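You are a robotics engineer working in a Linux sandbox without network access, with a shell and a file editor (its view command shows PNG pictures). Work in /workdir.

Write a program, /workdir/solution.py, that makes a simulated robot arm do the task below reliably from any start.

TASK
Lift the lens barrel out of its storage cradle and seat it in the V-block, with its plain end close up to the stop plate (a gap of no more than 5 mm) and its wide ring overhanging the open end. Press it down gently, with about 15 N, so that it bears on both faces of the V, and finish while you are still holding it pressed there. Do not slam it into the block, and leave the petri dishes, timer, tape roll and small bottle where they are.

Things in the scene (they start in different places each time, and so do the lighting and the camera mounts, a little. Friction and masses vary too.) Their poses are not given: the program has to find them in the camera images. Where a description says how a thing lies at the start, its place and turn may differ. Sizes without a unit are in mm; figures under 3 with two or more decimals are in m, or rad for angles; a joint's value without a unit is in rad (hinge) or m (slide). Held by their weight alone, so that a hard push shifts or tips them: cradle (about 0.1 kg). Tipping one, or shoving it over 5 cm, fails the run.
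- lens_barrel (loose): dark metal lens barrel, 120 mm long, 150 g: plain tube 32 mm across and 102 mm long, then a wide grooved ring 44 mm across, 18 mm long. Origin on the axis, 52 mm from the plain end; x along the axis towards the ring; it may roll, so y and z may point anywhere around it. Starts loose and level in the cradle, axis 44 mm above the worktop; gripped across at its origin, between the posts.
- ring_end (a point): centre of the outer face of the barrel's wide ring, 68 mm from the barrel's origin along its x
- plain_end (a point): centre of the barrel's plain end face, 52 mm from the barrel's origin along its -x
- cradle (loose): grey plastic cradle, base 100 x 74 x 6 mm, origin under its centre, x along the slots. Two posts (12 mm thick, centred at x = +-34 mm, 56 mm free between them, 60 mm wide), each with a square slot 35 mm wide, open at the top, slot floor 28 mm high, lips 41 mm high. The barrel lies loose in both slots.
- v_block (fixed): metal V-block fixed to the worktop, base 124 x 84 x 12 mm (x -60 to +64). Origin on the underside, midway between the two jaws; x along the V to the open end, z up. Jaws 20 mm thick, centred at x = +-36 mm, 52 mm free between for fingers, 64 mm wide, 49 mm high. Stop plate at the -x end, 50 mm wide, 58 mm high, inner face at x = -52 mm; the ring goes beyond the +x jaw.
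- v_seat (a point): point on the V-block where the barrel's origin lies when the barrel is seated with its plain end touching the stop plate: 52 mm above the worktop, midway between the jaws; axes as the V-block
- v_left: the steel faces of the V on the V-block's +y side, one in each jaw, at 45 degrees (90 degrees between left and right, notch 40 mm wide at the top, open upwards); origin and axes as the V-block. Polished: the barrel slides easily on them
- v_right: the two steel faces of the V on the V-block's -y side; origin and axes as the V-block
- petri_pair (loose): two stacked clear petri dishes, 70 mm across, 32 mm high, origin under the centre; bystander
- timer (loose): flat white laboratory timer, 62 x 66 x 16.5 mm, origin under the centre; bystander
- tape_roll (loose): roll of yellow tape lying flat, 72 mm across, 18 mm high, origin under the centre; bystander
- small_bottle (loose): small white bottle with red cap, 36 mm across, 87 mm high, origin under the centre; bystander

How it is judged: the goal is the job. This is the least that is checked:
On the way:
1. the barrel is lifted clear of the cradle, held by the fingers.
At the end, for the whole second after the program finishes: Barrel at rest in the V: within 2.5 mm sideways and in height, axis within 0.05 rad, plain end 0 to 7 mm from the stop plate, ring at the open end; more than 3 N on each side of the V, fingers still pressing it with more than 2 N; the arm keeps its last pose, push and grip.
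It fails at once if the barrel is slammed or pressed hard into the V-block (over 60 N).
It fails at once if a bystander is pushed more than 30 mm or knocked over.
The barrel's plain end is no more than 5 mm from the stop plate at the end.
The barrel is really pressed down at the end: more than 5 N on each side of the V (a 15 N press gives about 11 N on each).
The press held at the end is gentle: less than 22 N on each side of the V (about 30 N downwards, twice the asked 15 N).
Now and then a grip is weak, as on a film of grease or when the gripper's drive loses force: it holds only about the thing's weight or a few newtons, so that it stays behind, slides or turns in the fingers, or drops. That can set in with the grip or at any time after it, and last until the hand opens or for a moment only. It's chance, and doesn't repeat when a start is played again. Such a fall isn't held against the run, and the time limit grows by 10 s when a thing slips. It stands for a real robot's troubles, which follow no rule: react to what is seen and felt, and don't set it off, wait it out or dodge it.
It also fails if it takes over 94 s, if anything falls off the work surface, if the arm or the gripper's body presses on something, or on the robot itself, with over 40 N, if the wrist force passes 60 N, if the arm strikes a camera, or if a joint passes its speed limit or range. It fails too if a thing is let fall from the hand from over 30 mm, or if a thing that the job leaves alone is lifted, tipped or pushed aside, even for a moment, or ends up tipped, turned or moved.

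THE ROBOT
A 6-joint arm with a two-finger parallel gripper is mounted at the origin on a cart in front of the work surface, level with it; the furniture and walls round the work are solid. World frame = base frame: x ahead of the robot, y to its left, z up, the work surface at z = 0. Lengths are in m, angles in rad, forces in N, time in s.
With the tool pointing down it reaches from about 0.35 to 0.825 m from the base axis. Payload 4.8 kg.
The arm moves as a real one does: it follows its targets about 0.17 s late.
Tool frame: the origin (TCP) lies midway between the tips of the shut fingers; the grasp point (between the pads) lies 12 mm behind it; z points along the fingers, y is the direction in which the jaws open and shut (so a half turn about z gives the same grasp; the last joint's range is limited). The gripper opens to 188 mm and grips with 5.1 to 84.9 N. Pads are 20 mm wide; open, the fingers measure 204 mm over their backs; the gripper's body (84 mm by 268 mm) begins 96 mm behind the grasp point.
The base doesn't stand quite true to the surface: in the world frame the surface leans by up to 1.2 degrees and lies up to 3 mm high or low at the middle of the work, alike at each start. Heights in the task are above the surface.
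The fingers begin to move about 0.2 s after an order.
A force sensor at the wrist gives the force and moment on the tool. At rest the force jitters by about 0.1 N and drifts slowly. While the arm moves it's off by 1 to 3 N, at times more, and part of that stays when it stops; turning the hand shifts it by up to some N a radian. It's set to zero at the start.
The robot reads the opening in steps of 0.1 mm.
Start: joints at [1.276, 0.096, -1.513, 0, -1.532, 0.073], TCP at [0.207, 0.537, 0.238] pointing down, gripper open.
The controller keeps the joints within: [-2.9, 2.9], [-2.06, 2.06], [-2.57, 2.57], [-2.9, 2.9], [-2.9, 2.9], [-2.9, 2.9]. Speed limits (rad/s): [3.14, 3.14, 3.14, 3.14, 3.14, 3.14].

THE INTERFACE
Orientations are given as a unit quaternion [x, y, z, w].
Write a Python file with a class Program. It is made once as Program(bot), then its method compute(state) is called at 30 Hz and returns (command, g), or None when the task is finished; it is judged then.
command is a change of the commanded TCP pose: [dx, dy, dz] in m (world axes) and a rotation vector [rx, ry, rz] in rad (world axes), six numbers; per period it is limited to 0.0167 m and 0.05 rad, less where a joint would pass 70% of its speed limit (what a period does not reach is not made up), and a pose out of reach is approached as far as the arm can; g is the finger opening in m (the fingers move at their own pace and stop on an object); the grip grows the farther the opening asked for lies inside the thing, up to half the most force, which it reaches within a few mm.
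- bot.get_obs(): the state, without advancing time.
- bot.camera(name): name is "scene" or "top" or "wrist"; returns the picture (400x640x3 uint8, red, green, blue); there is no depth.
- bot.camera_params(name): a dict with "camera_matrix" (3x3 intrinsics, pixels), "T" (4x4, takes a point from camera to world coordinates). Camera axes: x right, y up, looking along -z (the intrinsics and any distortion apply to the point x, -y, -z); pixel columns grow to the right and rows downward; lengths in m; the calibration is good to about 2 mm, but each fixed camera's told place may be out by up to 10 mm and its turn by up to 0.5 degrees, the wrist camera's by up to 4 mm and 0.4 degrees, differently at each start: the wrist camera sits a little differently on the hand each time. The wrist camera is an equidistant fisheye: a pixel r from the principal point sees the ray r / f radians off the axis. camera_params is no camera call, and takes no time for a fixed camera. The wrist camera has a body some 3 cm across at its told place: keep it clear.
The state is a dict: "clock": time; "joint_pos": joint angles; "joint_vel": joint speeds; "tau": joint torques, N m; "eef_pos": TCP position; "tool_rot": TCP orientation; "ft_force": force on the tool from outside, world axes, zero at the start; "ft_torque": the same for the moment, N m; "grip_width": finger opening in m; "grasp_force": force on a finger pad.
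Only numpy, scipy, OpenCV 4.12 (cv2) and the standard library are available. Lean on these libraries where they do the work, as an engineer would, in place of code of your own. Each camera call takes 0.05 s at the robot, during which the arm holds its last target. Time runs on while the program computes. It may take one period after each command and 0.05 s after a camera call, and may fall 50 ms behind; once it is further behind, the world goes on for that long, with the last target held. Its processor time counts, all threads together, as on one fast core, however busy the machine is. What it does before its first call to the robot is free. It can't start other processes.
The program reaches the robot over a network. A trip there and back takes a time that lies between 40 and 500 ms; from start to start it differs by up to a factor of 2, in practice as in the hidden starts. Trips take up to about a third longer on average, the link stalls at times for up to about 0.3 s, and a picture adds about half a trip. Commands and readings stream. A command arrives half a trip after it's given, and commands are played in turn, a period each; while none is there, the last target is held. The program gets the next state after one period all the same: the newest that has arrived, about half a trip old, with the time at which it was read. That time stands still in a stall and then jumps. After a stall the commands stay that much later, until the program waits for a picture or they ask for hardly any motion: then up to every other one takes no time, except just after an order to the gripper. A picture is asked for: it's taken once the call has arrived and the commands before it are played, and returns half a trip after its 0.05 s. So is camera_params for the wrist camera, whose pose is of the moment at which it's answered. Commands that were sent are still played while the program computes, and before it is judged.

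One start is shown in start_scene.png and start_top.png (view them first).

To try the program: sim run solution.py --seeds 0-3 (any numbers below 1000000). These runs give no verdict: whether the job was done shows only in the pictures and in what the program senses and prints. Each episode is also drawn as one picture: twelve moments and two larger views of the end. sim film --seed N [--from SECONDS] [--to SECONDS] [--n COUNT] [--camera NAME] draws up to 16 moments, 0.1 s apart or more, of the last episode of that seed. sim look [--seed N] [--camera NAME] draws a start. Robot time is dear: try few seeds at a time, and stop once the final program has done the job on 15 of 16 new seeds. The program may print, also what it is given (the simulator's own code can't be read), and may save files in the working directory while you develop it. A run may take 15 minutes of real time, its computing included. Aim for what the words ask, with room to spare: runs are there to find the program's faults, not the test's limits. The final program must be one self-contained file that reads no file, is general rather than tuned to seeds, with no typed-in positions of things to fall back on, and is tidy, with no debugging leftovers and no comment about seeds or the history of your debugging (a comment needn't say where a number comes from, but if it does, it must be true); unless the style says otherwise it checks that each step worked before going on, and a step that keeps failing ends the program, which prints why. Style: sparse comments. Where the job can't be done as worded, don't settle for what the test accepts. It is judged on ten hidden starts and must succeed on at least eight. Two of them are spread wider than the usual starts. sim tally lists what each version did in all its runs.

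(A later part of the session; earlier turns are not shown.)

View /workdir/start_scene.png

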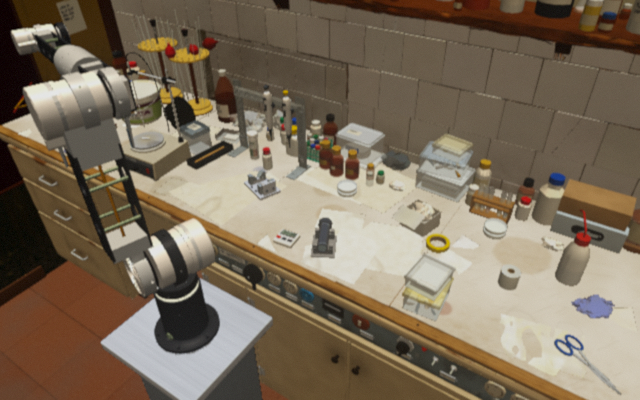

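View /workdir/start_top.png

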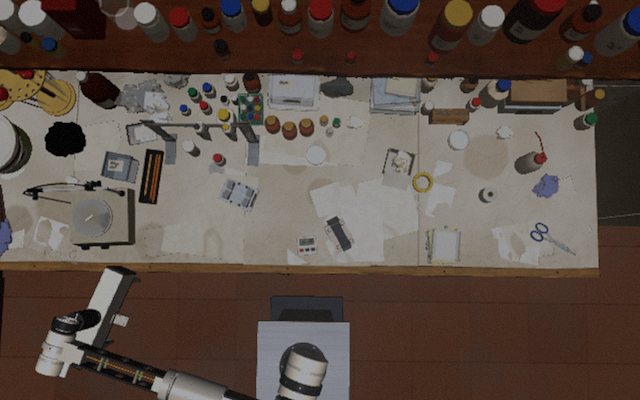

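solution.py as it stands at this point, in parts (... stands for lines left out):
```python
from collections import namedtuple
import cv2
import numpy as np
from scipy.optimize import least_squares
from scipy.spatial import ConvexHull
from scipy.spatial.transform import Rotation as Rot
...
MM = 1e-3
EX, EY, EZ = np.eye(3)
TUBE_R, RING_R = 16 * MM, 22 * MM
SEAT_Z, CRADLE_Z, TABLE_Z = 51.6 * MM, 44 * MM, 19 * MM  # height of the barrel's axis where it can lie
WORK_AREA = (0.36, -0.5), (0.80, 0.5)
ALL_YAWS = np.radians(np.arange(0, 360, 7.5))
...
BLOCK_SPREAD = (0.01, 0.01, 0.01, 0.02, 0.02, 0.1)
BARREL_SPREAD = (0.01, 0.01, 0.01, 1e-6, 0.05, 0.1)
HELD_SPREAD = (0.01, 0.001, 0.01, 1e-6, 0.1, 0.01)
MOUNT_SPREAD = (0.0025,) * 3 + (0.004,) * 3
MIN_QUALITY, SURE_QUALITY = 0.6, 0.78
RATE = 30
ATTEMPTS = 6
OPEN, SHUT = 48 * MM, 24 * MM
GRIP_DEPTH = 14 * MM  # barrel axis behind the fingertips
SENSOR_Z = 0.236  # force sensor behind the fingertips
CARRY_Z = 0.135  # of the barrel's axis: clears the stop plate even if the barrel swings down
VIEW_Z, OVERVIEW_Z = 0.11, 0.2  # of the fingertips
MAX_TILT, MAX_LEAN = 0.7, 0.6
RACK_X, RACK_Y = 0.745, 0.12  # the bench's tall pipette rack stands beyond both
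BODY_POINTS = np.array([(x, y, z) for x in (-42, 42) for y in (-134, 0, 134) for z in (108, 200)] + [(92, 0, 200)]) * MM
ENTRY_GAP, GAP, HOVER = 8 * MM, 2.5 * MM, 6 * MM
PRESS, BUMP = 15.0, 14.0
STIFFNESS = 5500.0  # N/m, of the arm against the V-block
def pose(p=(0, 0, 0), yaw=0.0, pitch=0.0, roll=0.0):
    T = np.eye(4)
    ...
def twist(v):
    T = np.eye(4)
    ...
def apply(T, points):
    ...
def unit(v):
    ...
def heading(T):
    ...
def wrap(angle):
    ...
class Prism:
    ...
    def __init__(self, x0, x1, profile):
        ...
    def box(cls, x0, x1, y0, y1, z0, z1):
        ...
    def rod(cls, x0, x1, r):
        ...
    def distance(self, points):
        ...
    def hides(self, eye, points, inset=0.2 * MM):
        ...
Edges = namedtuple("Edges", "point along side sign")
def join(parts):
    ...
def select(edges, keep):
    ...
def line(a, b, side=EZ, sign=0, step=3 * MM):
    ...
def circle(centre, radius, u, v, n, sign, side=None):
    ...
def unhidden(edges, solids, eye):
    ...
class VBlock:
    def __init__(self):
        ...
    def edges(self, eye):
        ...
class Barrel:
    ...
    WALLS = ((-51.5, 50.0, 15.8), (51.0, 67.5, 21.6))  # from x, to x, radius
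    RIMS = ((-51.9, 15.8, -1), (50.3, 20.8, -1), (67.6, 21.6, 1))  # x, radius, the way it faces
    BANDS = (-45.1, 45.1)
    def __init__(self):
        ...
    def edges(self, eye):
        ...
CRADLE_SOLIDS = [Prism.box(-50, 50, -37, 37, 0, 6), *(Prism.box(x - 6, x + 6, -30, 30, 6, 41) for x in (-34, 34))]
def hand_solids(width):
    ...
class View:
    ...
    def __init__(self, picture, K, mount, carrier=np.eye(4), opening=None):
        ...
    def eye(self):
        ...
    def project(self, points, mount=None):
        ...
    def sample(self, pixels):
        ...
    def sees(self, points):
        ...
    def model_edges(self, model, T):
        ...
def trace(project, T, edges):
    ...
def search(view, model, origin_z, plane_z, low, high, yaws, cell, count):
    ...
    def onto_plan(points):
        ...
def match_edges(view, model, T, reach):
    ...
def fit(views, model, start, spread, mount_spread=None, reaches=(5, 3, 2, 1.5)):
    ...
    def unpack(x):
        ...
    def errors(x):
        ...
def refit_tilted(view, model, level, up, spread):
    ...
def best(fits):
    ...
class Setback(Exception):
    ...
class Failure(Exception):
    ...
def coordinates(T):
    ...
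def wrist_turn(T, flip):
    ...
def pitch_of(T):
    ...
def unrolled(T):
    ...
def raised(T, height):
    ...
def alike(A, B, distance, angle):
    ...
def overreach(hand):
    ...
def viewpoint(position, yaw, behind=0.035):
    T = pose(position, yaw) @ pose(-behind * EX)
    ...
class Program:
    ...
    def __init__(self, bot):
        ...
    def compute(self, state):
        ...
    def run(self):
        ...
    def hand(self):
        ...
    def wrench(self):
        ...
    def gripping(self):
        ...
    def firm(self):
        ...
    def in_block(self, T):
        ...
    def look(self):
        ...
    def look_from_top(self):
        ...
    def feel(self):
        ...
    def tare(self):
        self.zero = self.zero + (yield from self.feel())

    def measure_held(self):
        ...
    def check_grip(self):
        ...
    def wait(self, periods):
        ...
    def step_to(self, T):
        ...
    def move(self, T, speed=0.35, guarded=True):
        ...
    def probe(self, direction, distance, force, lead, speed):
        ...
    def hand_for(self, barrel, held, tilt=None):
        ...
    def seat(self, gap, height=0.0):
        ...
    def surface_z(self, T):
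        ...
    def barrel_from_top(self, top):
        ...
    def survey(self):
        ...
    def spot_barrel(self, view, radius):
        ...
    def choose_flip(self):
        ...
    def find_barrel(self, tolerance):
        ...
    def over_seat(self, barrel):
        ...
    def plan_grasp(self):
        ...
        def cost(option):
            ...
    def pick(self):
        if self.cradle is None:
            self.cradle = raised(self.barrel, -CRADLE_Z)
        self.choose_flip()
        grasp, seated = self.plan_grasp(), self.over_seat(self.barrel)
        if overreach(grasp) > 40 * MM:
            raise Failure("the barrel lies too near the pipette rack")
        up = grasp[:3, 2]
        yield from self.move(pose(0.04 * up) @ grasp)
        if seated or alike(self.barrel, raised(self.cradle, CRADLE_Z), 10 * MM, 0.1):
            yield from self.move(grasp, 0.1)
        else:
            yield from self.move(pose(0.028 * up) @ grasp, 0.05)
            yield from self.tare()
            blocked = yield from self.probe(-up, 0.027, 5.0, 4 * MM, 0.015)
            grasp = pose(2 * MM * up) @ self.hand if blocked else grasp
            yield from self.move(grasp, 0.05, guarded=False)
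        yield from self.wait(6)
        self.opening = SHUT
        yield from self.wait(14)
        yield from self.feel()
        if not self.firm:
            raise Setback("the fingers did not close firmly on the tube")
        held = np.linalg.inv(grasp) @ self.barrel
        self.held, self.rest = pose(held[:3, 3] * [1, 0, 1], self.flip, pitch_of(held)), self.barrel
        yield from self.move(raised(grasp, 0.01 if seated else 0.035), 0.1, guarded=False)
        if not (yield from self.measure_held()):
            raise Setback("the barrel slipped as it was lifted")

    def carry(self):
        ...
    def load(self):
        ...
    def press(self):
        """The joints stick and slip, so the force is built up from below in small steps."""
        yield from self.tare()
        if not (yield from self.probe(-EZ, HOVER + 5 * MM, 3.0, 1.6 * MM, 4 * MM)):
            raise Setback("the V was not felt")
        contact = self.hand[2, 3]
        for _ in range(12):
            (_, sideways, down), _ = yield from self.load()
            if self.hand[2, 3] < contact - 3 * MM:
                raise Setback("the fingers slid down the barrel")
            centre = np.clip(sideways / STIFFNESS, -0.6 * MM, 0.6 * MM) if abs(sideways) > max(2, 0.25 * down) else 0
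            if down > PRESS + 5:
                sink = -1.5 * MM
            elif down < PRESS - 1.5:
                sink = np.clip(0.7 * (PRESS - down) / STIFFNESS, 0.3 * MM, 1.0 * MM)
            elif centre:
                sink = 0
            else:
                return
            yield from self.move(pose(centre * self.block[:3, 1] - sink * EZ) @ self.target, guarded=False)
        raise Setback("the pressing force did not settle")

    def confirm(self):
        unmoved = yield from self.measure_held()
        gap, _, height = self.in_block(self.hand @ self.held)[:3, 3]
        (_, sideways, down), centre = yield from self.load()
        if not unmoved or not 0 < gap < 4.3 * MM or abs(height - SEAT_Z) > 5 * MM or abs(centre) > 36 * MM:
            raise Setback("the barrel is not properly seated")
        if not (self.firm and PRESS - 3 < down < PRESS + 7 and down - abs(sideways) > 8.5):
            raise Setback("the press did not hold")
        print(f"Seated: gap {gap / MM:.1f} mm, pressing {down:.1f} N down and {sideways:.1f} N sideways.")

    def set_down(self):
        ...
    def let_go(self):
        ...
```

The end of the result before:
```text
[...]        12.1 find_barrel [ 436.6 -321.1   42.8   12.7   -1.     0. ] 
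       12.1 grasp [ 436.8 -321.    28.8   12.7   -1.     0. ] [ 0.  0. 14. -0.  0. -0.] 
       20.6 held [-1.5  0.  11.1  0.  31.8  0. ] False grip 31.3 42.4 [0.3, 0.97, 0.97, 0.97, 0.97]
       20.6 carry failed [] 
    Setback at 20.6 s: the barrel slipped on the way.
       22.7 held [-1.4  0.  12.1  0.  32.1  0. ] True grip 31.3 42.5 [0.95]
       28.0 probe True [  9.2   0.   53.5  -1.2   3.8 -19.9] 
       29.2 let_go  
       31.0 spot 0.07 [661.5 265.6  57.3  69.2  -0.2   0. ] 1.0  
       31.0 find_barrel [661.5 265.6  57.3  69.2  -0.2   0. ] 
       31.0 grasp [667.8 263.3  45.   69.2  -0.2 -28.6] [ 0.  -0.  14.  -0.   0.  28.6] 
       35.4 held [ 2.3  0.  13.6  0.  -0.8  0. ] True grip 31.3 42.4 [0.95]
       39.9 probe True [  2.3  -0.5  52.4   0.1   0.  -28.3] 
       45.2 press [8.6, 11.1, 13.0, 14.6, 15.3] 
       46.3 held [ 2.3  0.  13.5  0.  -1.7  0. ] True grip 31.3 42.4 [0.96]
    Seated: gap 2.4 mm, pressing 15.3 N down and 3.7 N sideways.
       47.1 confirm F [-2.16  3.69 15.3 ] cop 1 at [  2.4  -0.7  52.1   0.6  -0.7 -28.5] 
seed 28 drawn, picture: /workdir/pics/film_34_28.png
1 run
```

```bash
cd /workdir; python3 - <<'E'
s=open('ctl.py').read()
s=s.replace('''        self.zero = self.zero + (yield from self.feel())
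''','''        offset = yield from self.feel()
        self.zero = self.zero + offset
        return np.linalg.norm(offset[:3])
''')
s=s.replace('''        yield from self.tare()
        if not (yield from self.probe(-EZ, HOVER''','''        if (yield from self.tare()) > 6:
            raise Setback("the barrel touched the V-block too early")
        if not (yield from self.probe(-EZ, HOVER''')
s=s.replace("abs(height - SEAT_Z) > 5 * MM","abs(height - SEAT_Z) > HOVER")
open('ctl.py','w').write(s)
s=open('vis.py').read()
s='''"""Moves the lens barrel from its cradle into the V-block and holds it pressed there.

The top camera finds both parts roughly and the wrist camera fits edge models to them. The gap to the stop plate
is set by sight, the press by the force sensor. After a slip the barrel is put down or found again, and regripped.
"""
'''+s
open('vis.py','w').write(s)
E
sh mk; cat solution.py; cat dev.py inj_drop.py > devi.py; sim run devi.py --seeds 14-17 | cut -c1-160 | grep -v -e ' held ' -e find_barrel
```

```text
"""Moves the lens barrel from its cradle into the V-block and holds it pressed there.

The top camera finds both parts roughly and the wrist camera fits edge models to them. The gap to the stop plate
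is set by sight, the press by the force sensor. After a slip the barrel is put down or found again, and regripped.
"""
from collections import namedtuple

import cv2
import numpy as np
from scipy.optimize import least_squares
from scipy.spatial import ConvexHull
from scipy.spatial.transform import Rotation as Rot

cv2.setNumThreads(1)

MM = 1e-3
EX, EY, EZ = np.eye(3)
TUBE_R, RING_R = 16 * MM, 22 * MM
SEAT_Z, CRADLE_Z, TABLE_Z = 51.6 * MM, 44 * MM, 19 * MM  # height of the barrel's axis where it can lie
WORK_AREA = (0.36, -0.5), (0.80, 0.5)
ALL_YAWS = np.radians(np.arange(0, 360, 7.5))

# How far a first guess may be off: x, y, z and the turns about them.
BLOCK_SPREAD = (0.01, 0.01, 0.01, 0.02, 0.02, 0.1)
BARREL_SPREAD = (0.01, 0.01, 0.01, 1e-6, 0.05, 0.1)
HELD_SPREAD = (0.01, 0.001, 0.01, 1e-6, 0.1, 0.01)
MOUNT_SPREAD = (0.0025,) * 3 + (0.004,) * 3
MIN_QUALITY, SURE_QUALITY = 0.6, 0.78

RATE = 30
ATTEMPTS = 6
OPEN, SHUT = 48 * MM, 24 * MM
GRIP_DEPTH = 14 * MM  # barrel axis behind the fingertips
SENSOR_Z = 0.236  # force sensor behind the fingertips
CARRY_Z = 0.135  # of the barrel's axis: clears the stop plate even if the barrel swings down
VIEW_Z, OVERVIEW_Z = 0.11, 0.2  # of the fingertips
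MAX_TILT, MAX_LEAN = 0.7, 0.6
RACK_X, RACK_Y = 0.745, 0.12  # the bench's tall pipette rack stands beyond both
BODY_POINTS = np.array([(x, y, z) for x in (-42, 42) for y in (-134, 0, 134) for z in (108, 200)] + [(92, 0, 200)]) * MM
ENTRY_GAP, GAP, HOVER = 8 * MM, 2.5 * MM, 6 * MM
PRESS, BUMP = 15.0, 14.0
STIFFNESS = 5500.0  # N/m, of the arm against the V-block


# ---------------------------------------------------------------- geometry

def pose(p=(0, 0, 0), yaw=0.0, pitch=0.0, roll=0.0):
    T = np.eye(4)
    T[:3, :3] = Rot.from_euler("ZYX", [yaw, pitch, roll]).as_matrix()
    T[:3, 3] = p
    return T


def twist(v):
    T = np.eye(4)
    T[:3, :3] = Rot.from_rotvec(v[3:]).as_matrix()
    T[:3, 3] = v[:3]
    return T


def apply(T, points):
    return points @ T[:3, :3].T + T[:3, 3]


def unit(v):
    return v / (np.linalg.norm(v, axis=-1, keepdims=True) + 1e-12)


def heading(T):
    return np.arctan2(T[1, 0], T[0, 0])


def wrap(angle):
    return (angle + np.pi) % (2 * np.pi) - np.pi


class Prism:
    """A convex (y, z) profile drawn out along x; sizes in mm."""

    def __init__(self, x0, x1, profile):
        self.ends = np.array([[(x, y, z) for y, z in profile] for x in (x0, x1)]) * MM
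        self.planes = np.unique(ConvexHull(self.ends.reshape(-1, 3)).equations.round(9), axis=0)

    @classmethod
    def box(cls, x0, x1, y0, y1, z0, z1):
        return cls(x0, x1, [(y0, z0), (y1, z0), (y1, z1), (y0, z1)])

    @classmethod
    def rod(cls, x0, x1, r):
        return cls(x0, x1, [(r * np.cos(a), r * np.sin(a)) for a in np.arange(16) * np.pi / 8])

    def distance(self, points):
        return (points @ self.planes[:, :3].T + self.planes[:, 3]).max(1)

    def hides(self, eye, points, inset=0.2 * MM):
        normals, offsets = self.planes[:, :3], self.planes[:, 3] + inset
        start, rate = normals @ eye + offsets, (points - eye) @ normals.T
        t = -start / np.where(np.abs(rate) < 1e-12, 1e-12, rate)
        return np.where(rate < 0, t, 0).max(1) < np.minimum(np.where(rate < 0, 1, t).min(1), 1)


# Sample points on a model's edges. `side` is a direction across the edge;
# `sign` is +1 where the picture gets brighter that way, 0 where that is unknown.
Edges = namedtuple("Edges", "point along side sign")


def join(parts):
    return Edges(*(np.concatenate(column) for column in zip(*parts)))


def select(edges, keep):
    return Edges(*(column[keep] for column in edges))


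def line(a, b, side=EZ, sign=0, step=3 * MM):
    a, b = np.asarray(a, float), np.asarray(b, float)
    n = max(int(np.linalg.norm(b - a) / step), 2)
    s = (np.arange(1, n + 1) / (n + 1))[:, None]
    return Edges(a + s * (b - a), np.tile(unit(b - a), (n, 1)), np.tile(side, (n, 1)), np.full(n, sign))


def circle(centre, radius, u, v, n, sign, side=None):
    a = (np.arange(n) * 2 * np.pi / n)[:, None]
    out = np.cos(a) * u + np.sin(a) * v
    side = out if side is None else np.tile(side, (n, 1))
    return Edges(centre + radius * out, np.cos(a) * v - np.sin(a) * u, side, np.full(n, sign))


def unhidden(edges, solids, eye):
    return select(edges, ~np.any([s.hides(eye, edges.point) for s in solids], axis=0))


class VBlock:
    def __init__(self):
        base, plate = Prism.box(-60, 64, -42, 42, 0, 12), Prism.box(-58, -52, -25, 25, 12, 58)
        self.solids, parts = [base, plate], []
        for solid in (base, plate):
            top = [solid.ends[0, 2], solid.ends[1, 2], solid.ends[1, 3], solid.ends[0, 3]]
            parts += [line(top[i - 1], top[i]) for i in range(4)]
        for x in (-36, 36):
            self.solids.append(Prism.box(x - 10, x + 10, -32, 32, 12, 28))
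            for s in (-1, 1):
                jaw = Prism(x - 10, x + 10, [(2.5 * s, 12), (32 * s, 12), (32 * s, 49), (20 * s, 49), (2.5 * s, 31.5)])
                self.solids.append(jaw)
                parts += [line(*jaw.ends[:, i]) for i in (1, 2, 3, 4)]
                parts += [line(end[i], end[i + 1]) for end in jaw.ends for i in (0, 1, 2, 3)]
        parts += [circle(np.array([x, y, 14]) * MM, 4.5 * MM, EX, EY, 14, 1) for x in (-15, 15) for y in (-35, 35)]
        self.all_edges = join(parts)

    def edges(self, eye):
        return unhidden(self.all_edges, self.solids, eye)


class Barrel:
    """The barrel as it is seen: chamfered ends, a grooved ring and two bright bands; sizes in mm."""

    WALLS = ((-51.5, 50.0, 15.8), (51.0, 67.5, 21.6))  # from x, to x, radius
    RIMS = ((-51.9, 15.8, -1), (50.3, 20.8, -1), (67.6, 21.6, 1))  # x, radius, the way it faces
    BANDS = (-45.1, 45.1)

    def __init__(self):
        self.solids = [Prism.rod(*wall) for wall in self.WALLS]

    def edges(self, eye):
        reach = max(np.hypot(eye[1], eye[2]), 2 * RING_R)
        near = unit(eye * [0, 1, 1])
        across = np.cross(EX, near)
        parts = []
        for x0, x1, r in np.array(self.WALLS) * MM:
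            for s in (-1, 1):
                out = r / reach * near + s * np.sqrt(1 - (r / reach) ** 2) * across
                parts.append(line(x0 * EX + r * out, x1 * EX + r * out, out, 1, 2.5 * MM))
        for x, r, facing in np.array(self.RIMS) * [MM, MM, 1]:
            face_seen = (eye[0] - x) * facing > 0
            rim = circle(x * EX, r, EY, EZ, 48, 1, None if face_seen else facing * EX)
            outline = (rim.point @ near * reach > r * r) != face_seen
            if x * facing < 0:
                outline &= np.abs(rim.point @ across) > TUBE_R
            parts.append(select(rim, outline))
        for x in self.BANDS:
            for s in (-1, 1):
                band = circle((x + s) * MM * EX, TUBE_R + 0.3 * MM, EY, EZ, 40, 1, -s * EX)
                parts.append(select(band, band.point @ near > 0.4 * TUBE_R))
        return unhidden(join(parts), self.solids, eye)


CRADLE_SOLIDS = [Prism.box(-50, 50, -37, 37, 0, 6), *(Prism.box(x - 6, x + 6, -30, 30, 6, 41) for x in (-34, 34))]


def hand_solids(width):
    half = width / MM / 2
    solids = [Prism.box(-42, 42, -140, 140, 145, 195)]
    for s in (-1, 1):
        solids.append(Prism.box(-12, 12, s * (half - 1.5), s * (half + 11), -2, 50))
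        solids.append(Prism.box(-17, 17, s * (half - 1.5), s * (half + 30), 40, 150))
    return solids


# ------------------------------------------------------------------ vision

class View:
    """A picture from a camera at `mount` on `carrier`; with a finger opening it is the wrist fisheye."""

    def __init__(self, picture, K, mount, carrier=np.eye(4), opening=None):
        self.image = cv2.GaussianBlur(picture.astype(np.float32), (0, 0), 0.5) + 12
        self.K, self.mount, self.carrier = K, mount, carrier
        self.fisheye = opening is not None
        self.hand = hand_solids(opening) if self.fisheye else []

    @property
    def eye(self):
        return (self.carrier @ self.mount)[:3, 3]

    def project(self, points, mount=None):
        camera = self.carrier @ (self.mount if mount is None else mount)
        q = (points - camera[:3, 3]) @ camera[:3, :3] * [1, -1, -1]
        r = np.hypot(q[..., 0], q[..., 1]) + 1e-12
        scale = np.arctan2(r, q[..., 2]) / r if self.fisheye else 1 / q[..., 2]
        return q[..., :2] * scale[..., None] * self.K[0, 0] + self.K[:2, 2]

    def sample(self, pixels):
        return cv2.remap(self.image, pixels.astype(np.float32), None, cv2.INTER_CUBIC, borderMode=cv2.BORDER_REPLICATE)

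    def sees(self, points):
        pixels = self.project(points)
        seen = np.all((pixels > 3) & (pixels < np.array(self.image.shape[1::-1]) - 4), axis=1)
        local = apply(np.linalg.inv(self.carrier), points)
        for solid in self.hand:
            seen &= ~solid.hides(self.mount[:3, 3], local)
        return seen

    def model_edges(self, model, T):
        return model.edges(apply(np.linalg.inv(T), self.eye))


def trace(project, T, edges):
    """Where the edge points land under `project`, and their normals there."""
    at, ahead, beside = (project(apply(T, edges.point + MM * d)) for d in (0, edges.along, edges.side))
    normal = unit(ahead - at)[:, ::-1] * [1, -1]
    return at, normal * np.where(np.sum(normal * (beside - at), axis=1) < 0, -1, 1)[:, None]


def search(view, model, origin_z, plane_z, low, high, yaws, cell, count):
    """The best level poses with the origin between the corners low and high, by edge correlation on a plan view."""
    pad = int(0.1 / cell)
    xs, ys = (np.arange(-pad, int((b - a) / cell) + pad + 1) * cell + a for a, b in zip(low, high))
    grid = np.dstack([*np.meshgrid(xs, ys), np.full((len(ys), len(xs)), plane_z)])
    plan = np.log(cv2.GaussianBlur(view.sample(view.project(grid)).mean(2), (0, 0), 0.7).clip(1))
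    gx, gy = (cv2.Sobel(plan, cv2.CV_32F, i, 1 - i, scale=1 / 8) for i in (1, 0))
    size = np.sqrt(gx * gx + gy * gy + 0.03 ** 2)
    gx, gy = gx / size, gy / size
    features = cv2.GaussianBlur(np.dstack([gx * gx - gy * gy, 2 * gx * gy, gx, gy]), (0, 0), 0.6)

    middle, eye = (np.asarray(low) + high) / 2, view.eye

    def onto_plan(points):
        flat = eye + (points - eye) * ((plane_z - eye[2]) / (points[:, 2:] - eye[2]))
        return (flat[:, :2] - middle) / cell + pad

    scores = []
    for yaw in yaws:
        T = pose([*middle, origin_z], yaw)
        edges = view.model_edges(model, T)
        at, normal = trace(onto_plan, T, edges)
        nx, ny = normal.T
        signed, plain = (kind / max(kind.sum(), 1) for kind in (edges.sign, 1 - edges.sign))
        weights = np.column_stack([(nx * nx - ny * ny) * plain, 2 * nx * ny * plain, nx * signed, ny * signed])
        template = np.zeros((2 * pad + 1, 2 * pad + 1, 4), np.float32)
        columns, rows = np.clip(np.rint(at), 0, 2 * pad).astype(int).T
        np.add.at(template, (rows, columns), weights)
        scores.append(cv2.matchTemplate(features, template, cv2.TM_CCORR))
    scores, found = np.array(scores), []
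    for _ in range(count):
        k, row, column = np.unravel_index(scores.argmax(), scores.shape)
        found.append(pose([xs[column + pad], ys[row + pad], origin_z], yaws[k]))
        r = int(0.03 / cell)
        scores[np.abs(wrap(yaws - yaws[k])) < 1.0, max(row - r, 0):row + r, max(column - r, 0):column + r] = -1
    return found


def match_edges(view, model, T, reach):
    """For each visible model point: the nearest strong picture edge along its normal, if any."""
    edges = view.model_edges(model, T)
    edges = select(edges, view.sees(apply(T, edges.point)))
    if len(edges.point) == 0:
        return edges.point, np.zeros((0, 2)), np.zeros((0, 2)), np.zeros(0)
    at, normal = trace(view.project, T, edges)
    steps = np.arange(-reach - 1, reach + 1.01, 0.5)
    profile = view.sample(at[:, None] + steps[:, None] * normal[:, None])
    slope = (profile[:, 2:] - profile[:, :-2]) / profile.mean((1, 2), keepdims=True)
    steps = steps[1:-1]
    strength = np.where(edges.sign[:, None] > 0, slope.mean(2), np.sqrt((slope ** 2).mean(2)))
    before, here, after = strength[:, :-2], strength[:, 1:-1], strength[:, 2:]
    peak = (here >= before) & (here > after) & (here > 0.025)
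    merit = peak * np.sqrt(np.abs(here)) * np.exp(-(steps[1:-1] / reach) ** 2)
    best = np.arange(len(at)), merit.argmax(1)
    bend = np.minimum(before[best] - 2 * here[best] + after[best], -1e-6)
    shift = steps[1:-1][best[1]] + 0.25 * np.clip((before[best] - after[best]) / bend, -1, 1)
    return edges.point, at + shift[:, None] * normal, normal, peak[best] * np.minimum(here[best] / 0.08, 1)


def fit(views, model, start, spread, mount_spread=None, reaches=(5, 3, 2, 1.5)):
    """Refine a pose (and the camera mount, if it has a spread) on the views' edges.

    `spread` is how far each of the pose's six own coordinates may be off.
    Returns the pose and the share of the model's visible edges that the pictures confirm.
    """
    sigma = np.r_[spread, [] if mount_spread is None else mount_spread]
    told, x = views[0].mount, np.zeros(len(sigma))

    def unpack(x):
        v = x * sigma
        return start @ twist(v[:6]), None if mount_spread is None else told @ twist(v[6:])

    def errors(x):
        T, mount = unpack(x)
        return np.concatenate([np.sum((view.project(apply(T, points), mount) - target) * normal, axis=1)
                               for view, (points, target, normal, _) in zip(views, matches)])

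    for reach in reaches:
        matches = [match_edges(view, model, unpack(x)[0], reach) for view in views]
        weight = np.concatenate([m[3] for m in matches])
        if np.count_nonzero(weight) < 30:
            return start, 0.0
        for _ in range(3):
            trust = weight / np.hypot(1, errors(x) / (reach / 3))
            x = least_squares(lambda x: np.r_[trust * errors(x), x], x, method="lm", max_nfev=2 * len(x)).x
        if mount_spread is not None:
            for view in views:
                view.mount = unpack(x)[1]
    return unpack(x)[0], np.mean((weight > 0) & (np.abs(errors(x)) < 0.9))


def refit_tilted(view, model, level, up, spread):
    """Fit a barrel that may be tilted from the pose `level`, shifted along it and shifted along `up`."""
    grey = np.log(cv2.GaussianBlur(view.image.mean(2), (0, 0), 1.2))
    gradient = np.dstack([cv2.Sobel(grey, cv2.CV_32F, i, 1 - i, scale=1 / 8) for i in (1, 0)])
    gradient /= np.sqrt(np.sum(gradient ** 2, axis=2, keepdims=True) + 0.02 ** 2)
    shifts = np.array([x * level[:3, 0] + z * up for x in range(-40, 41, 2) for z in range(-32, 41, 8)]) * MM
    found = []
    for pitch in np.radians(np.arange(-88, 89, 8)):
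        T = level @ pose(pitch=pitch)
        edges = view.model_edges(model, T)
< truncated lines 344-597 >
...first, self.block_model, 0, 25 * MM, guess[:2, 3] - 0.04, guess[:2, 3] + 0.04, yaws, 2 * MM, 2)
            block, quality = best(fit([first], self.block_model, T, BLOCK_SPREAD) for T in near)
            if quality < MIN_QUALITY:
                continue
            yield from self.move(viewpoint((*block[:2, 3], VIEW_Z), heading(guess) - np.pi / 2, 0.05))
            second = yield from self.look()
            block, quality = fit([first, second], self.block_model, block, BLOCK_SPREAD, MOUNT_SPREAD, (8, 5, 3, 2, 1.5))
            if quality > MIN_QUALITY:
                self.block, self.mount = block, first.mount
                return
        raise Failure("the V-block was not found")

    def spot_barrel(self, view, radius):
        """The barrel's pose within `radius` of where it is thought to lie, or None."""
        middle, z = self.barrel[:2, 3], self.surface_z(self.barrel) + CRADLE_Z
        guesses = search(view, self.barrel_model, z, z, middle - radius, middle + radius, ALL_YAWS, 2.5 * MM, 4)
        barrel, quality = best(fit([view], self.barrel_model, T, BARREL_SPREAD) for T in guesses[:2])
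        for T in guesses:
            if quality > 0.88:
                break
            tilted = refit_tilted(view, self.barrel_model, T, unit(view.eye - T[:3, 3]), BARREL_SPREAD)
            barrel, quality = best([(barrel, quality), tilted])
        return unrolled(barrel) if quality > SURE_QUALITY else None

    def choose_flip(self):
        self.flip = min((0.0, np.pi), key=lambda f: max(wrist_turn(T, f) for T in (self.barrel, self.block)) + 0.3 * f)

    def find_barrel(self, tolerance):
        """Look until a close view shows the barrel where it was expected, and so lying still."""
        misses = 0
        for _ in range(8):
            self.choose_flip()
            x, y, z = self.barrel[:3, 3]
            height = OVERVIEW_Z if misses % 2 else max(VIEW_Z, z + 0.06)
            yield from self.move(viewpoint((x, y, height), heading(self.barrel) + self.flip))
            view = yield from self.look()
            barrel = self.spot_barrel(view, 0.25 if misses % 2 else 0.07)
            if barrel is not None:
                expected, self.barrel = self.barrel, barrel
                if misses % 2 == 0 and alike(expected, barrel, tolerance, 0.25):
                    return
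                misses, tolerance = 0, 6 * MM
                continue
            misses += 1
            if misses == 4:
                break
            if misses == 2:
                yield from self.move(self.home)
                yield from self.wait(10)
                self.barrel = self.barrel_from_top(self.look_from_top())
        raise Failure("the barrel was not found")

    def over_seat(self, barrel):
        T = self.in_block(barrel)
        return -2 * MM < T[0, 3] < 14 * MM and abs(T[1, 3]) < 4 * MM and T[0, 0] > 0.995

    def plan_grasp(self):
        """The grip nearest the barrel's origin at which the open fingers clear the worktop and the fixtures."""
        fingers = np.array([(x, s * (OPEN / 2 / MM + y), z) for x in (-10, 0, 10) for s in (-1, 1)
                            for y in (-7, 0, 8) for z in range(0, 41, 5)]) * MM
        fixtures = ((self.block, self.block_model.solids), (self.cradle, CRADLE_SOLIDS))

        def cost(option):
            along, depth = option
            points = apply(self.hand_for(self.barrel @ pose(along * EX), pose(depth * EZ, self.flip)), fingers)
            room = min([points[:, 2].min() - self.surface_z(self.barrel) - 3 * MM]
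                       + [s.distance(apply(np.linalg.inv(T), points)).min() for T, solids in fixtures for s in solids])
            return 20 * max(2.5 * MM - room, 0) + abs(along) + 3 * (GRIP_DEPTH - depth)

        along, depth = min(((x * MM, GRIP_DEPTH - z * MM) for x in range(-36, 33, 4) for z in (0, 2, 4, 6)), key=cost)
        return self.hand_for(self.barrel @ pose(along * EX), pose(depth * EZ, self.flip))

    def pick(self):
        if self.cradle is None:
            self.cradle = raised(self.barrel, -CRADLE_Z)
        self.choose_flip()
        grasp, seated = self.plan_grasp(), self.over_seat(self.barrel)
        if overreach(grasp) > 40 * MM:
            raise Failure("the barrel lies too near the pipette rack")
        up = grasp[:3, 2]
        yield from self.move(pose(0.04 * up) @ grasp)
        if seated or alike(self.barrel, raised(self.cradle, CRADLE_Z), 10 * MM, 0.1):
            yield from self.move(grasp, 0.1)
        else:
            yield from self.move(pose(0.028 * up) @ grasp, 0.05)
            yield from self.tare()
            blocked = yield from self.probe(-up, 0.027, 5.0, 4 * MM, 0.015)
            grasp = pose(2 * MM * up) @ self.hand if blocked else grasp
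            yield from self.move(grasp, 0.05, guarded=False)
        yield from self.wait(6)
        self.opening = SHUT
        yield from self.wait(14)
        yield from self.feel()
        if not self.firm:
            raise Setback("the fingers did not close firmly on the tube")
        held = np.linalg.inv(grasp) @ self.barrel
        self.held, self.rest = pose(held[:3, 3] * [1, 0, 1], self.flip, pitch_of(held)), self.barrel
        yield from self.move(raised(grasp, 0.01 if seated else 0.035), 0.1, guarded=False)
        if not (yield from self.measure_held()):
            raise Setback("the barrel slipped as it was lifted")

    def carry(self):
        barrel = self.hand @ self.held
        if not self.over_seat(barrel):
            entry = self.seat(ENTRY_GAP)
            height = max(barrel[2, 3], CARRY_Z + max(self.surface_z(barrel), self.surface_z(entry)))
            yield from self.move(self.hand_for(pose((*barrel[:2, 3], height), heading(barrel)), self.held), 0.15)
            yield from self.move(self.hand_for(raised(entry, height - entry[2, 3]), self.held), 0.3)
            self.rest = entry
            if not (yield from self.measure_held()):
                raise Setback("the barrel slipped on the way")
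        x, _, z = self.held[:3, 3]
        if abs(x) > 9 * MM or not 7 * MM < z < 24 * MM or abs(pitch_of(self.held)) > 0.1:
            raise Setback("this grip does not suit the press")
        yield from self.move(self.hand_for(self.seat(GAP, HOVER), self.held), 0.06)

    def load(self):
        """Force on the barrel in the V-block's axes, and where along the barrel it bears."""
        wrench = yield from self.feel()
        force = wrench[:3]
        moment = wrench[3:] + np.cross(apply(self.hand, SENSOR_Z * EZ) - (self.hand @ self.held)[:3, 3], force)
        force, moment = force @ self.block[:3, :3], moment @ self.block[:3, :3]
        return force, -moment[1] / max(force[2], 1.0)

    def press(self):
        """The joints stick and slip, so the force is built up from below in small steps."""
        if (yield from self.tare()) > 6:
            raise Setback("the barrel touched the V-block too early")
        if not (yield from self.probe(-EZ, HOVER + 5 * MM, 3.0, 1.6 * MM, 4 * MM)):
            raise Setback("the V was not felt")
        contact = self.hand[2, 3]
        for _ in range(12):
            (_, sideways, down), _ = yield from self.load()
            if self.hand[2, 3] < contact - 3 * MM:
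                raise Setback("the fingers slid down the barrel")
            centre = np.clip(sideways / STIFFNESS, -0.6 * MM, 0.6 * MM) if abs(sideways) > max(2, 0.25 * down) else 0
            if down > PRESS + 5:
                sink = -1.5 * MM
            elif down < PRESS - 1.5:
                sink = np.clip(0.7 * (PRESS - down) / STIFFNESS, 0.3 * MM, 1.0 * MM)
            elif centre:
                sink = 0
            else:
                return
            yield from self.move(pose(centre * self.block[:3, 1] - sink * EZ) @ self.target, guarded=False)
        raise Setback("the pressing force did not settle")

    def confirm(self):
        unmoved = yield from self.measure_held()
        gap, _, height = self.in_block(self.hand @ self.held)[:3, 3]
        (_, sideways, down), centre = yield from self.load()
        if not unmoved or not 0 < gap < 4.3 * MM or abs(height - SEAT_Z) > HOVER or abs(centre) > 36 * MM:
            raise Setback("the barrel is not properly seated")
        if not (self.firm and PRESS - 3 < down < PRESS + 7 and down - abs(sideways) > 8.5):
            raise Setback("the press did not hold")
        print(f"Seated: gap {gap / MM:.1f} mm, pressing {down:.1f} N down and {sideways:.1f} N sideways.")

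    def set_down(self):
        """Level the barrel above its resting place and lower it until it is borne."""
        height = (self.hand @ self.held)[2, 3] - self.rest[2, 3]
        yield from self.move(raised(self.hand_for(self.rest, self.held), height), 0.2)
        yield from self.measure_held()
        sag = abs(np.sin(pitch_of(self.hand @ self.held) - pitch_of(self.rest)))
        height = min(height, 0.015 + 0.07 * sag)
        yield from self.move(raised(self.hand_for(self.rest, self.held, pitch_of(self.target)), height), 0.06)
        yield from self.tare()
        yield from self.probe(-EZ, height + 3 * MM, 6.0, 4 * MM, 0.015)

    def let_go(self):
        if self.held is not None and self.gripping:
            if (self.hand @ self.held)[2, 3] > self.rest[2, 3] + 5 * MM:
                yield from self.set_down()
            self.barrel = self.rest
        self.held, self.opening = None, OPEN
        yield from self.wait(20)
        rise = max(VIEW_Z - self.target[2, 3], 0.01)
        yield from self.move(self.target @ pose(rise * EZ), 0.2, guarded=False)
        self.zero = np.zeros(6)
seed 14: ran (65.51 s, 2.91 s of it while the program computed)
  peaks (forces smoothed over 0.04 s; joint_speed as a share of its limit): {'wrist_N': 12.64, 'joint_speed': 0.43}
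  printed:
        8.5 survey [479.4 128.8   4.4 102.5  -0.1  -1.1] [0.91, 0.73, 0.91]
       11.1 spot 0.07 [ 493.9 -164.6   45.9   -4.6   -0.7    0. ] 0.95  
       11.1 grasp [ 494.  -164.6   32.    -4.6   -0.7    0. ] [ 0.  0. 14.  0.  0.  0.] 
    INJECT [480.4  69.8 125.2  78.6   0.5   0. ]
       19.6 carry failed [] 
    Setback at 19.6 s: the barrel left the fingers.
       20.6 let_go  
       22.0 spot 0.07 [539.  145.6  30.7  28.6   3.1   0. ] 0.99  
       24.9 spot 0.07 [538.7 145.1  29.2  28.4   3.9   0. ] 1.0  
       24.9 grasp [541.4 146.5  15.   28.4   3.9   0. ] [-4.  0. 14.  0.  0.  0.] 
       32.2 probe False [541.5 146.7  16.4  28.4   3.9  -0. ] 
       34.1 pick failed [] 
    Setback at 34.1 s: the fingers did not close firmly on the tube.
       35.5 let_go  
       37.9 spot 0.07 [539.4 144.8  30.5  28.3   3.7  -0. ] 1.0  
       37.9 grasp [542.2 146.3  16.3  28.3   3.7   0. ] [-4. -0. 14.  0.  0. -0.] 
       44.9 probe False [542.3 146.3  17.8  28.2   3.7  -0. ] 
       58.4 probe True [ 2.4 -0.2 50.9 -0.2  0.   1. ] 
       61.7 press [9.9, 9.8, 14.8] 
    Seated: gap 2.4 mm, pressing 14.8 N down and -0.0 N sideways.
       63.8 confirm F [ 0.98 -0.   14.83] cop 5 at [ 2.4 -0.2 51.2 -0.2 -0.3  1.1] 
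seed 15: ran (48.7 s, 2.35 s of it while the program computed)
  peaks (forces smoothed over 0.04 s; joint_speed as a share of its limit): {'wrist_N': 14.19, 'joint_speed': 0.44}
  printed:
        7.9 survey [588.4 224.1   6.2  98.5  -0.1  -1.8] [0.82, 0.7, 0.83]
       10.8 spot 0.07 [ 440.9 -184.    46.7   20.1   -0.6    0. ] 0.95  
       10.8 grasp [ 441.  -183.9   32.7   20.1   -0.6    0. ] [ 0.  0. 14.  0.  0.  0.] 
    INJECT [518.2  37.9 127.   62.    0.6   0. ]
       17.7 carry failed [] 
    Setback at 17.7 s: the barrel left the fingers.
       18.7 let_go  
       20.9 spot 0.07 [537.5  88.3  23.8  70.7  -3.1   0. ] 0.99  
       22.8 spot 0.07 [537.1  88.8  23.6  70.6  -2.8   0. ] 1.0  
       22.8 grasp [537.2  89.3  11.6  70.6  -2.8   0. ] [-0.  0. 12.  0.  0.  0.] 
       28.4 probe False [537.3  89.3  13.   70.6  -2.8   0. ] 
       39.1 probe True [ 2.4 -0.4 52.9 -0.2 -0.   1.7] 
       45.3 press [8.4, 9.7, 13.2, 13.2, 13.1, 15.6] 
    Seated: gap 2.5 mm, pressing 15.5 N down and -0.4 N sideways.
       47.1 confirm F [ 0.75 -0.43 15.49] cop -1 at [ 2.4 -0.4 53.1 -0.1 -0.   1.7] 
seed 16: ran (66.28 s, 4.36 s of it while the program computed)
  peaks (forces smoothed over 0.04 s; joint_speed as a share of its limit): {'wrist_N': 12.64, 'joint_speed': 0.49}
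  printed:
        9.2 survey [559.5 172.4   6.6  83.4   0.2  -0.8] [0.86, 0.74, 0.84]
       12.4 spot 0.07 [ 617.9 -176.7   49.3   51.    -0.5    0. ] 0.97  
       12.4 grasp [ 618.  -176.7   35.3   51.    -0.5    0. ] [ 0. -0. 14. -0.  0. -0.] 
    INJECT [587.1  11.8 128.1  68.1   0.6   0. ]
       20.7 carry failed [] 
    Setback at 20.7 s: the barrel left the fingers.
       21.6 let_go  
       23.2 spot 0.07 None 0.41  
       25.9 spot 0.25 [598.1  68.   24.8  50.9  -4.4   0. ] 0.98  
       28.6 spot 0.07 [597.2  67.   24.8  50.8  -3.4   0. ] 0.95  
       28.6 grasp [600.2  70.7  13.1  50.8  -3.4   0. ] [-4.  0. 12.  0.  0.  0.] 
       32.5 probe True [599.8  70.   33.5  50.8  -3.4  -0. ] 
       34.5 pick failed [] 
    Setback at 34.5 s: the fingers did not close firmly on the tube.
       35.7 let_go  
       37.2 spot 0.07 [596.7  68.   24.3  50.8  -2.8   0. ] 1.0  
       37.2 grasp [597.   68.4  14.3  50.8  -2.8   0. ] [ 0. -0. 10.  0.  0.  0.] 
       44.2 probe False [595.6  70.7  15.8  51.1  -2.7   0.1] 
       57.4 probe True [ 2.2 -0.1 52.4  0.1  0.   0.8] 
       62.4 press [8.0, 10.8, 11.0, 14.2] 
    Seated: gap 2.1 mm, pressing 14.1 N down and 1.2 N sideways.
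       64.5 confirm F [ 0.01  1.19 14.11] cop 5 at [ 2.1 -0.1 52.1  0.1 -0.1  0.8] 
seed 17: ran (64.64 s, 4.83 s of it while the program computed)
  peaks (forces smoothed over 0.04 s; joint_speed as a share of its limit): {'wrist_N': 12.69, 'joint_speed': 0.51}
  printed:
        9.0 survey [558.8 123.8   5.7  84.3   0.1  -0.2] [0.9, 0.75, 0.88]
       11.9 spot 0.07 [ 430.3 -194.5   46.8   14.3   -0.6    0. ] 0.92  
       11.9 grasp [ 430.4 -194.4   32.8   14.3   -0.6    0. ] [ 0.  0. 14.  0.  0. -0.] 
    INJECT [500.4 -17.3 126.7  52.2   0.7  -0. ]
       20.1 carry failed [] 
    Setback at 20.1 s: the barrel left the fingers.
       21.1 let_go  
       22.6 spot 0.07 None 0.45  
       25.2 spot 0.25 None 0.0  
       33.8 spot 0.07 [522.3  28.2  47.9  59.4 -38.6   0. ] 0.97  
       35.9 spot 0.07 [521.9  28.3  47.8  59.3 -38.3  -0. ] 0.95  
       35.9 grasp [526.3  35.8  36.8  59.3 -38.3  -0. ] [ 0. -0. 14. -0.  0. -0.] 
       43.8 probe False [526.1  35.   38.   59.2 -38.3   0. ] 
       55.9 probe True [ 2.4  0.1 53.1 -0.  -0.   0.2] 
       60.6 press [8.7, 11.5, 11.8, 13.9] 
    Seated: gap 2.4 mm, pressing 13.9 N down and 2.1 N sideways.
       62.9 confirm F [-0.16  2.14 13.94] cop 9 at [ 2.4  0.  53.  -0.  -0.7  0.2] 
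seed 14 drawn, picture: /workdir/pics/film_38_14.png
seed 15 drawn, picture: /workdir/pics/film_38_15.png
seed 16 drawn, picture: /workdir/pics/film_38_16.png
seed 17 drawn, picture: /workdir/pics/film_38_17.png
4 run
```

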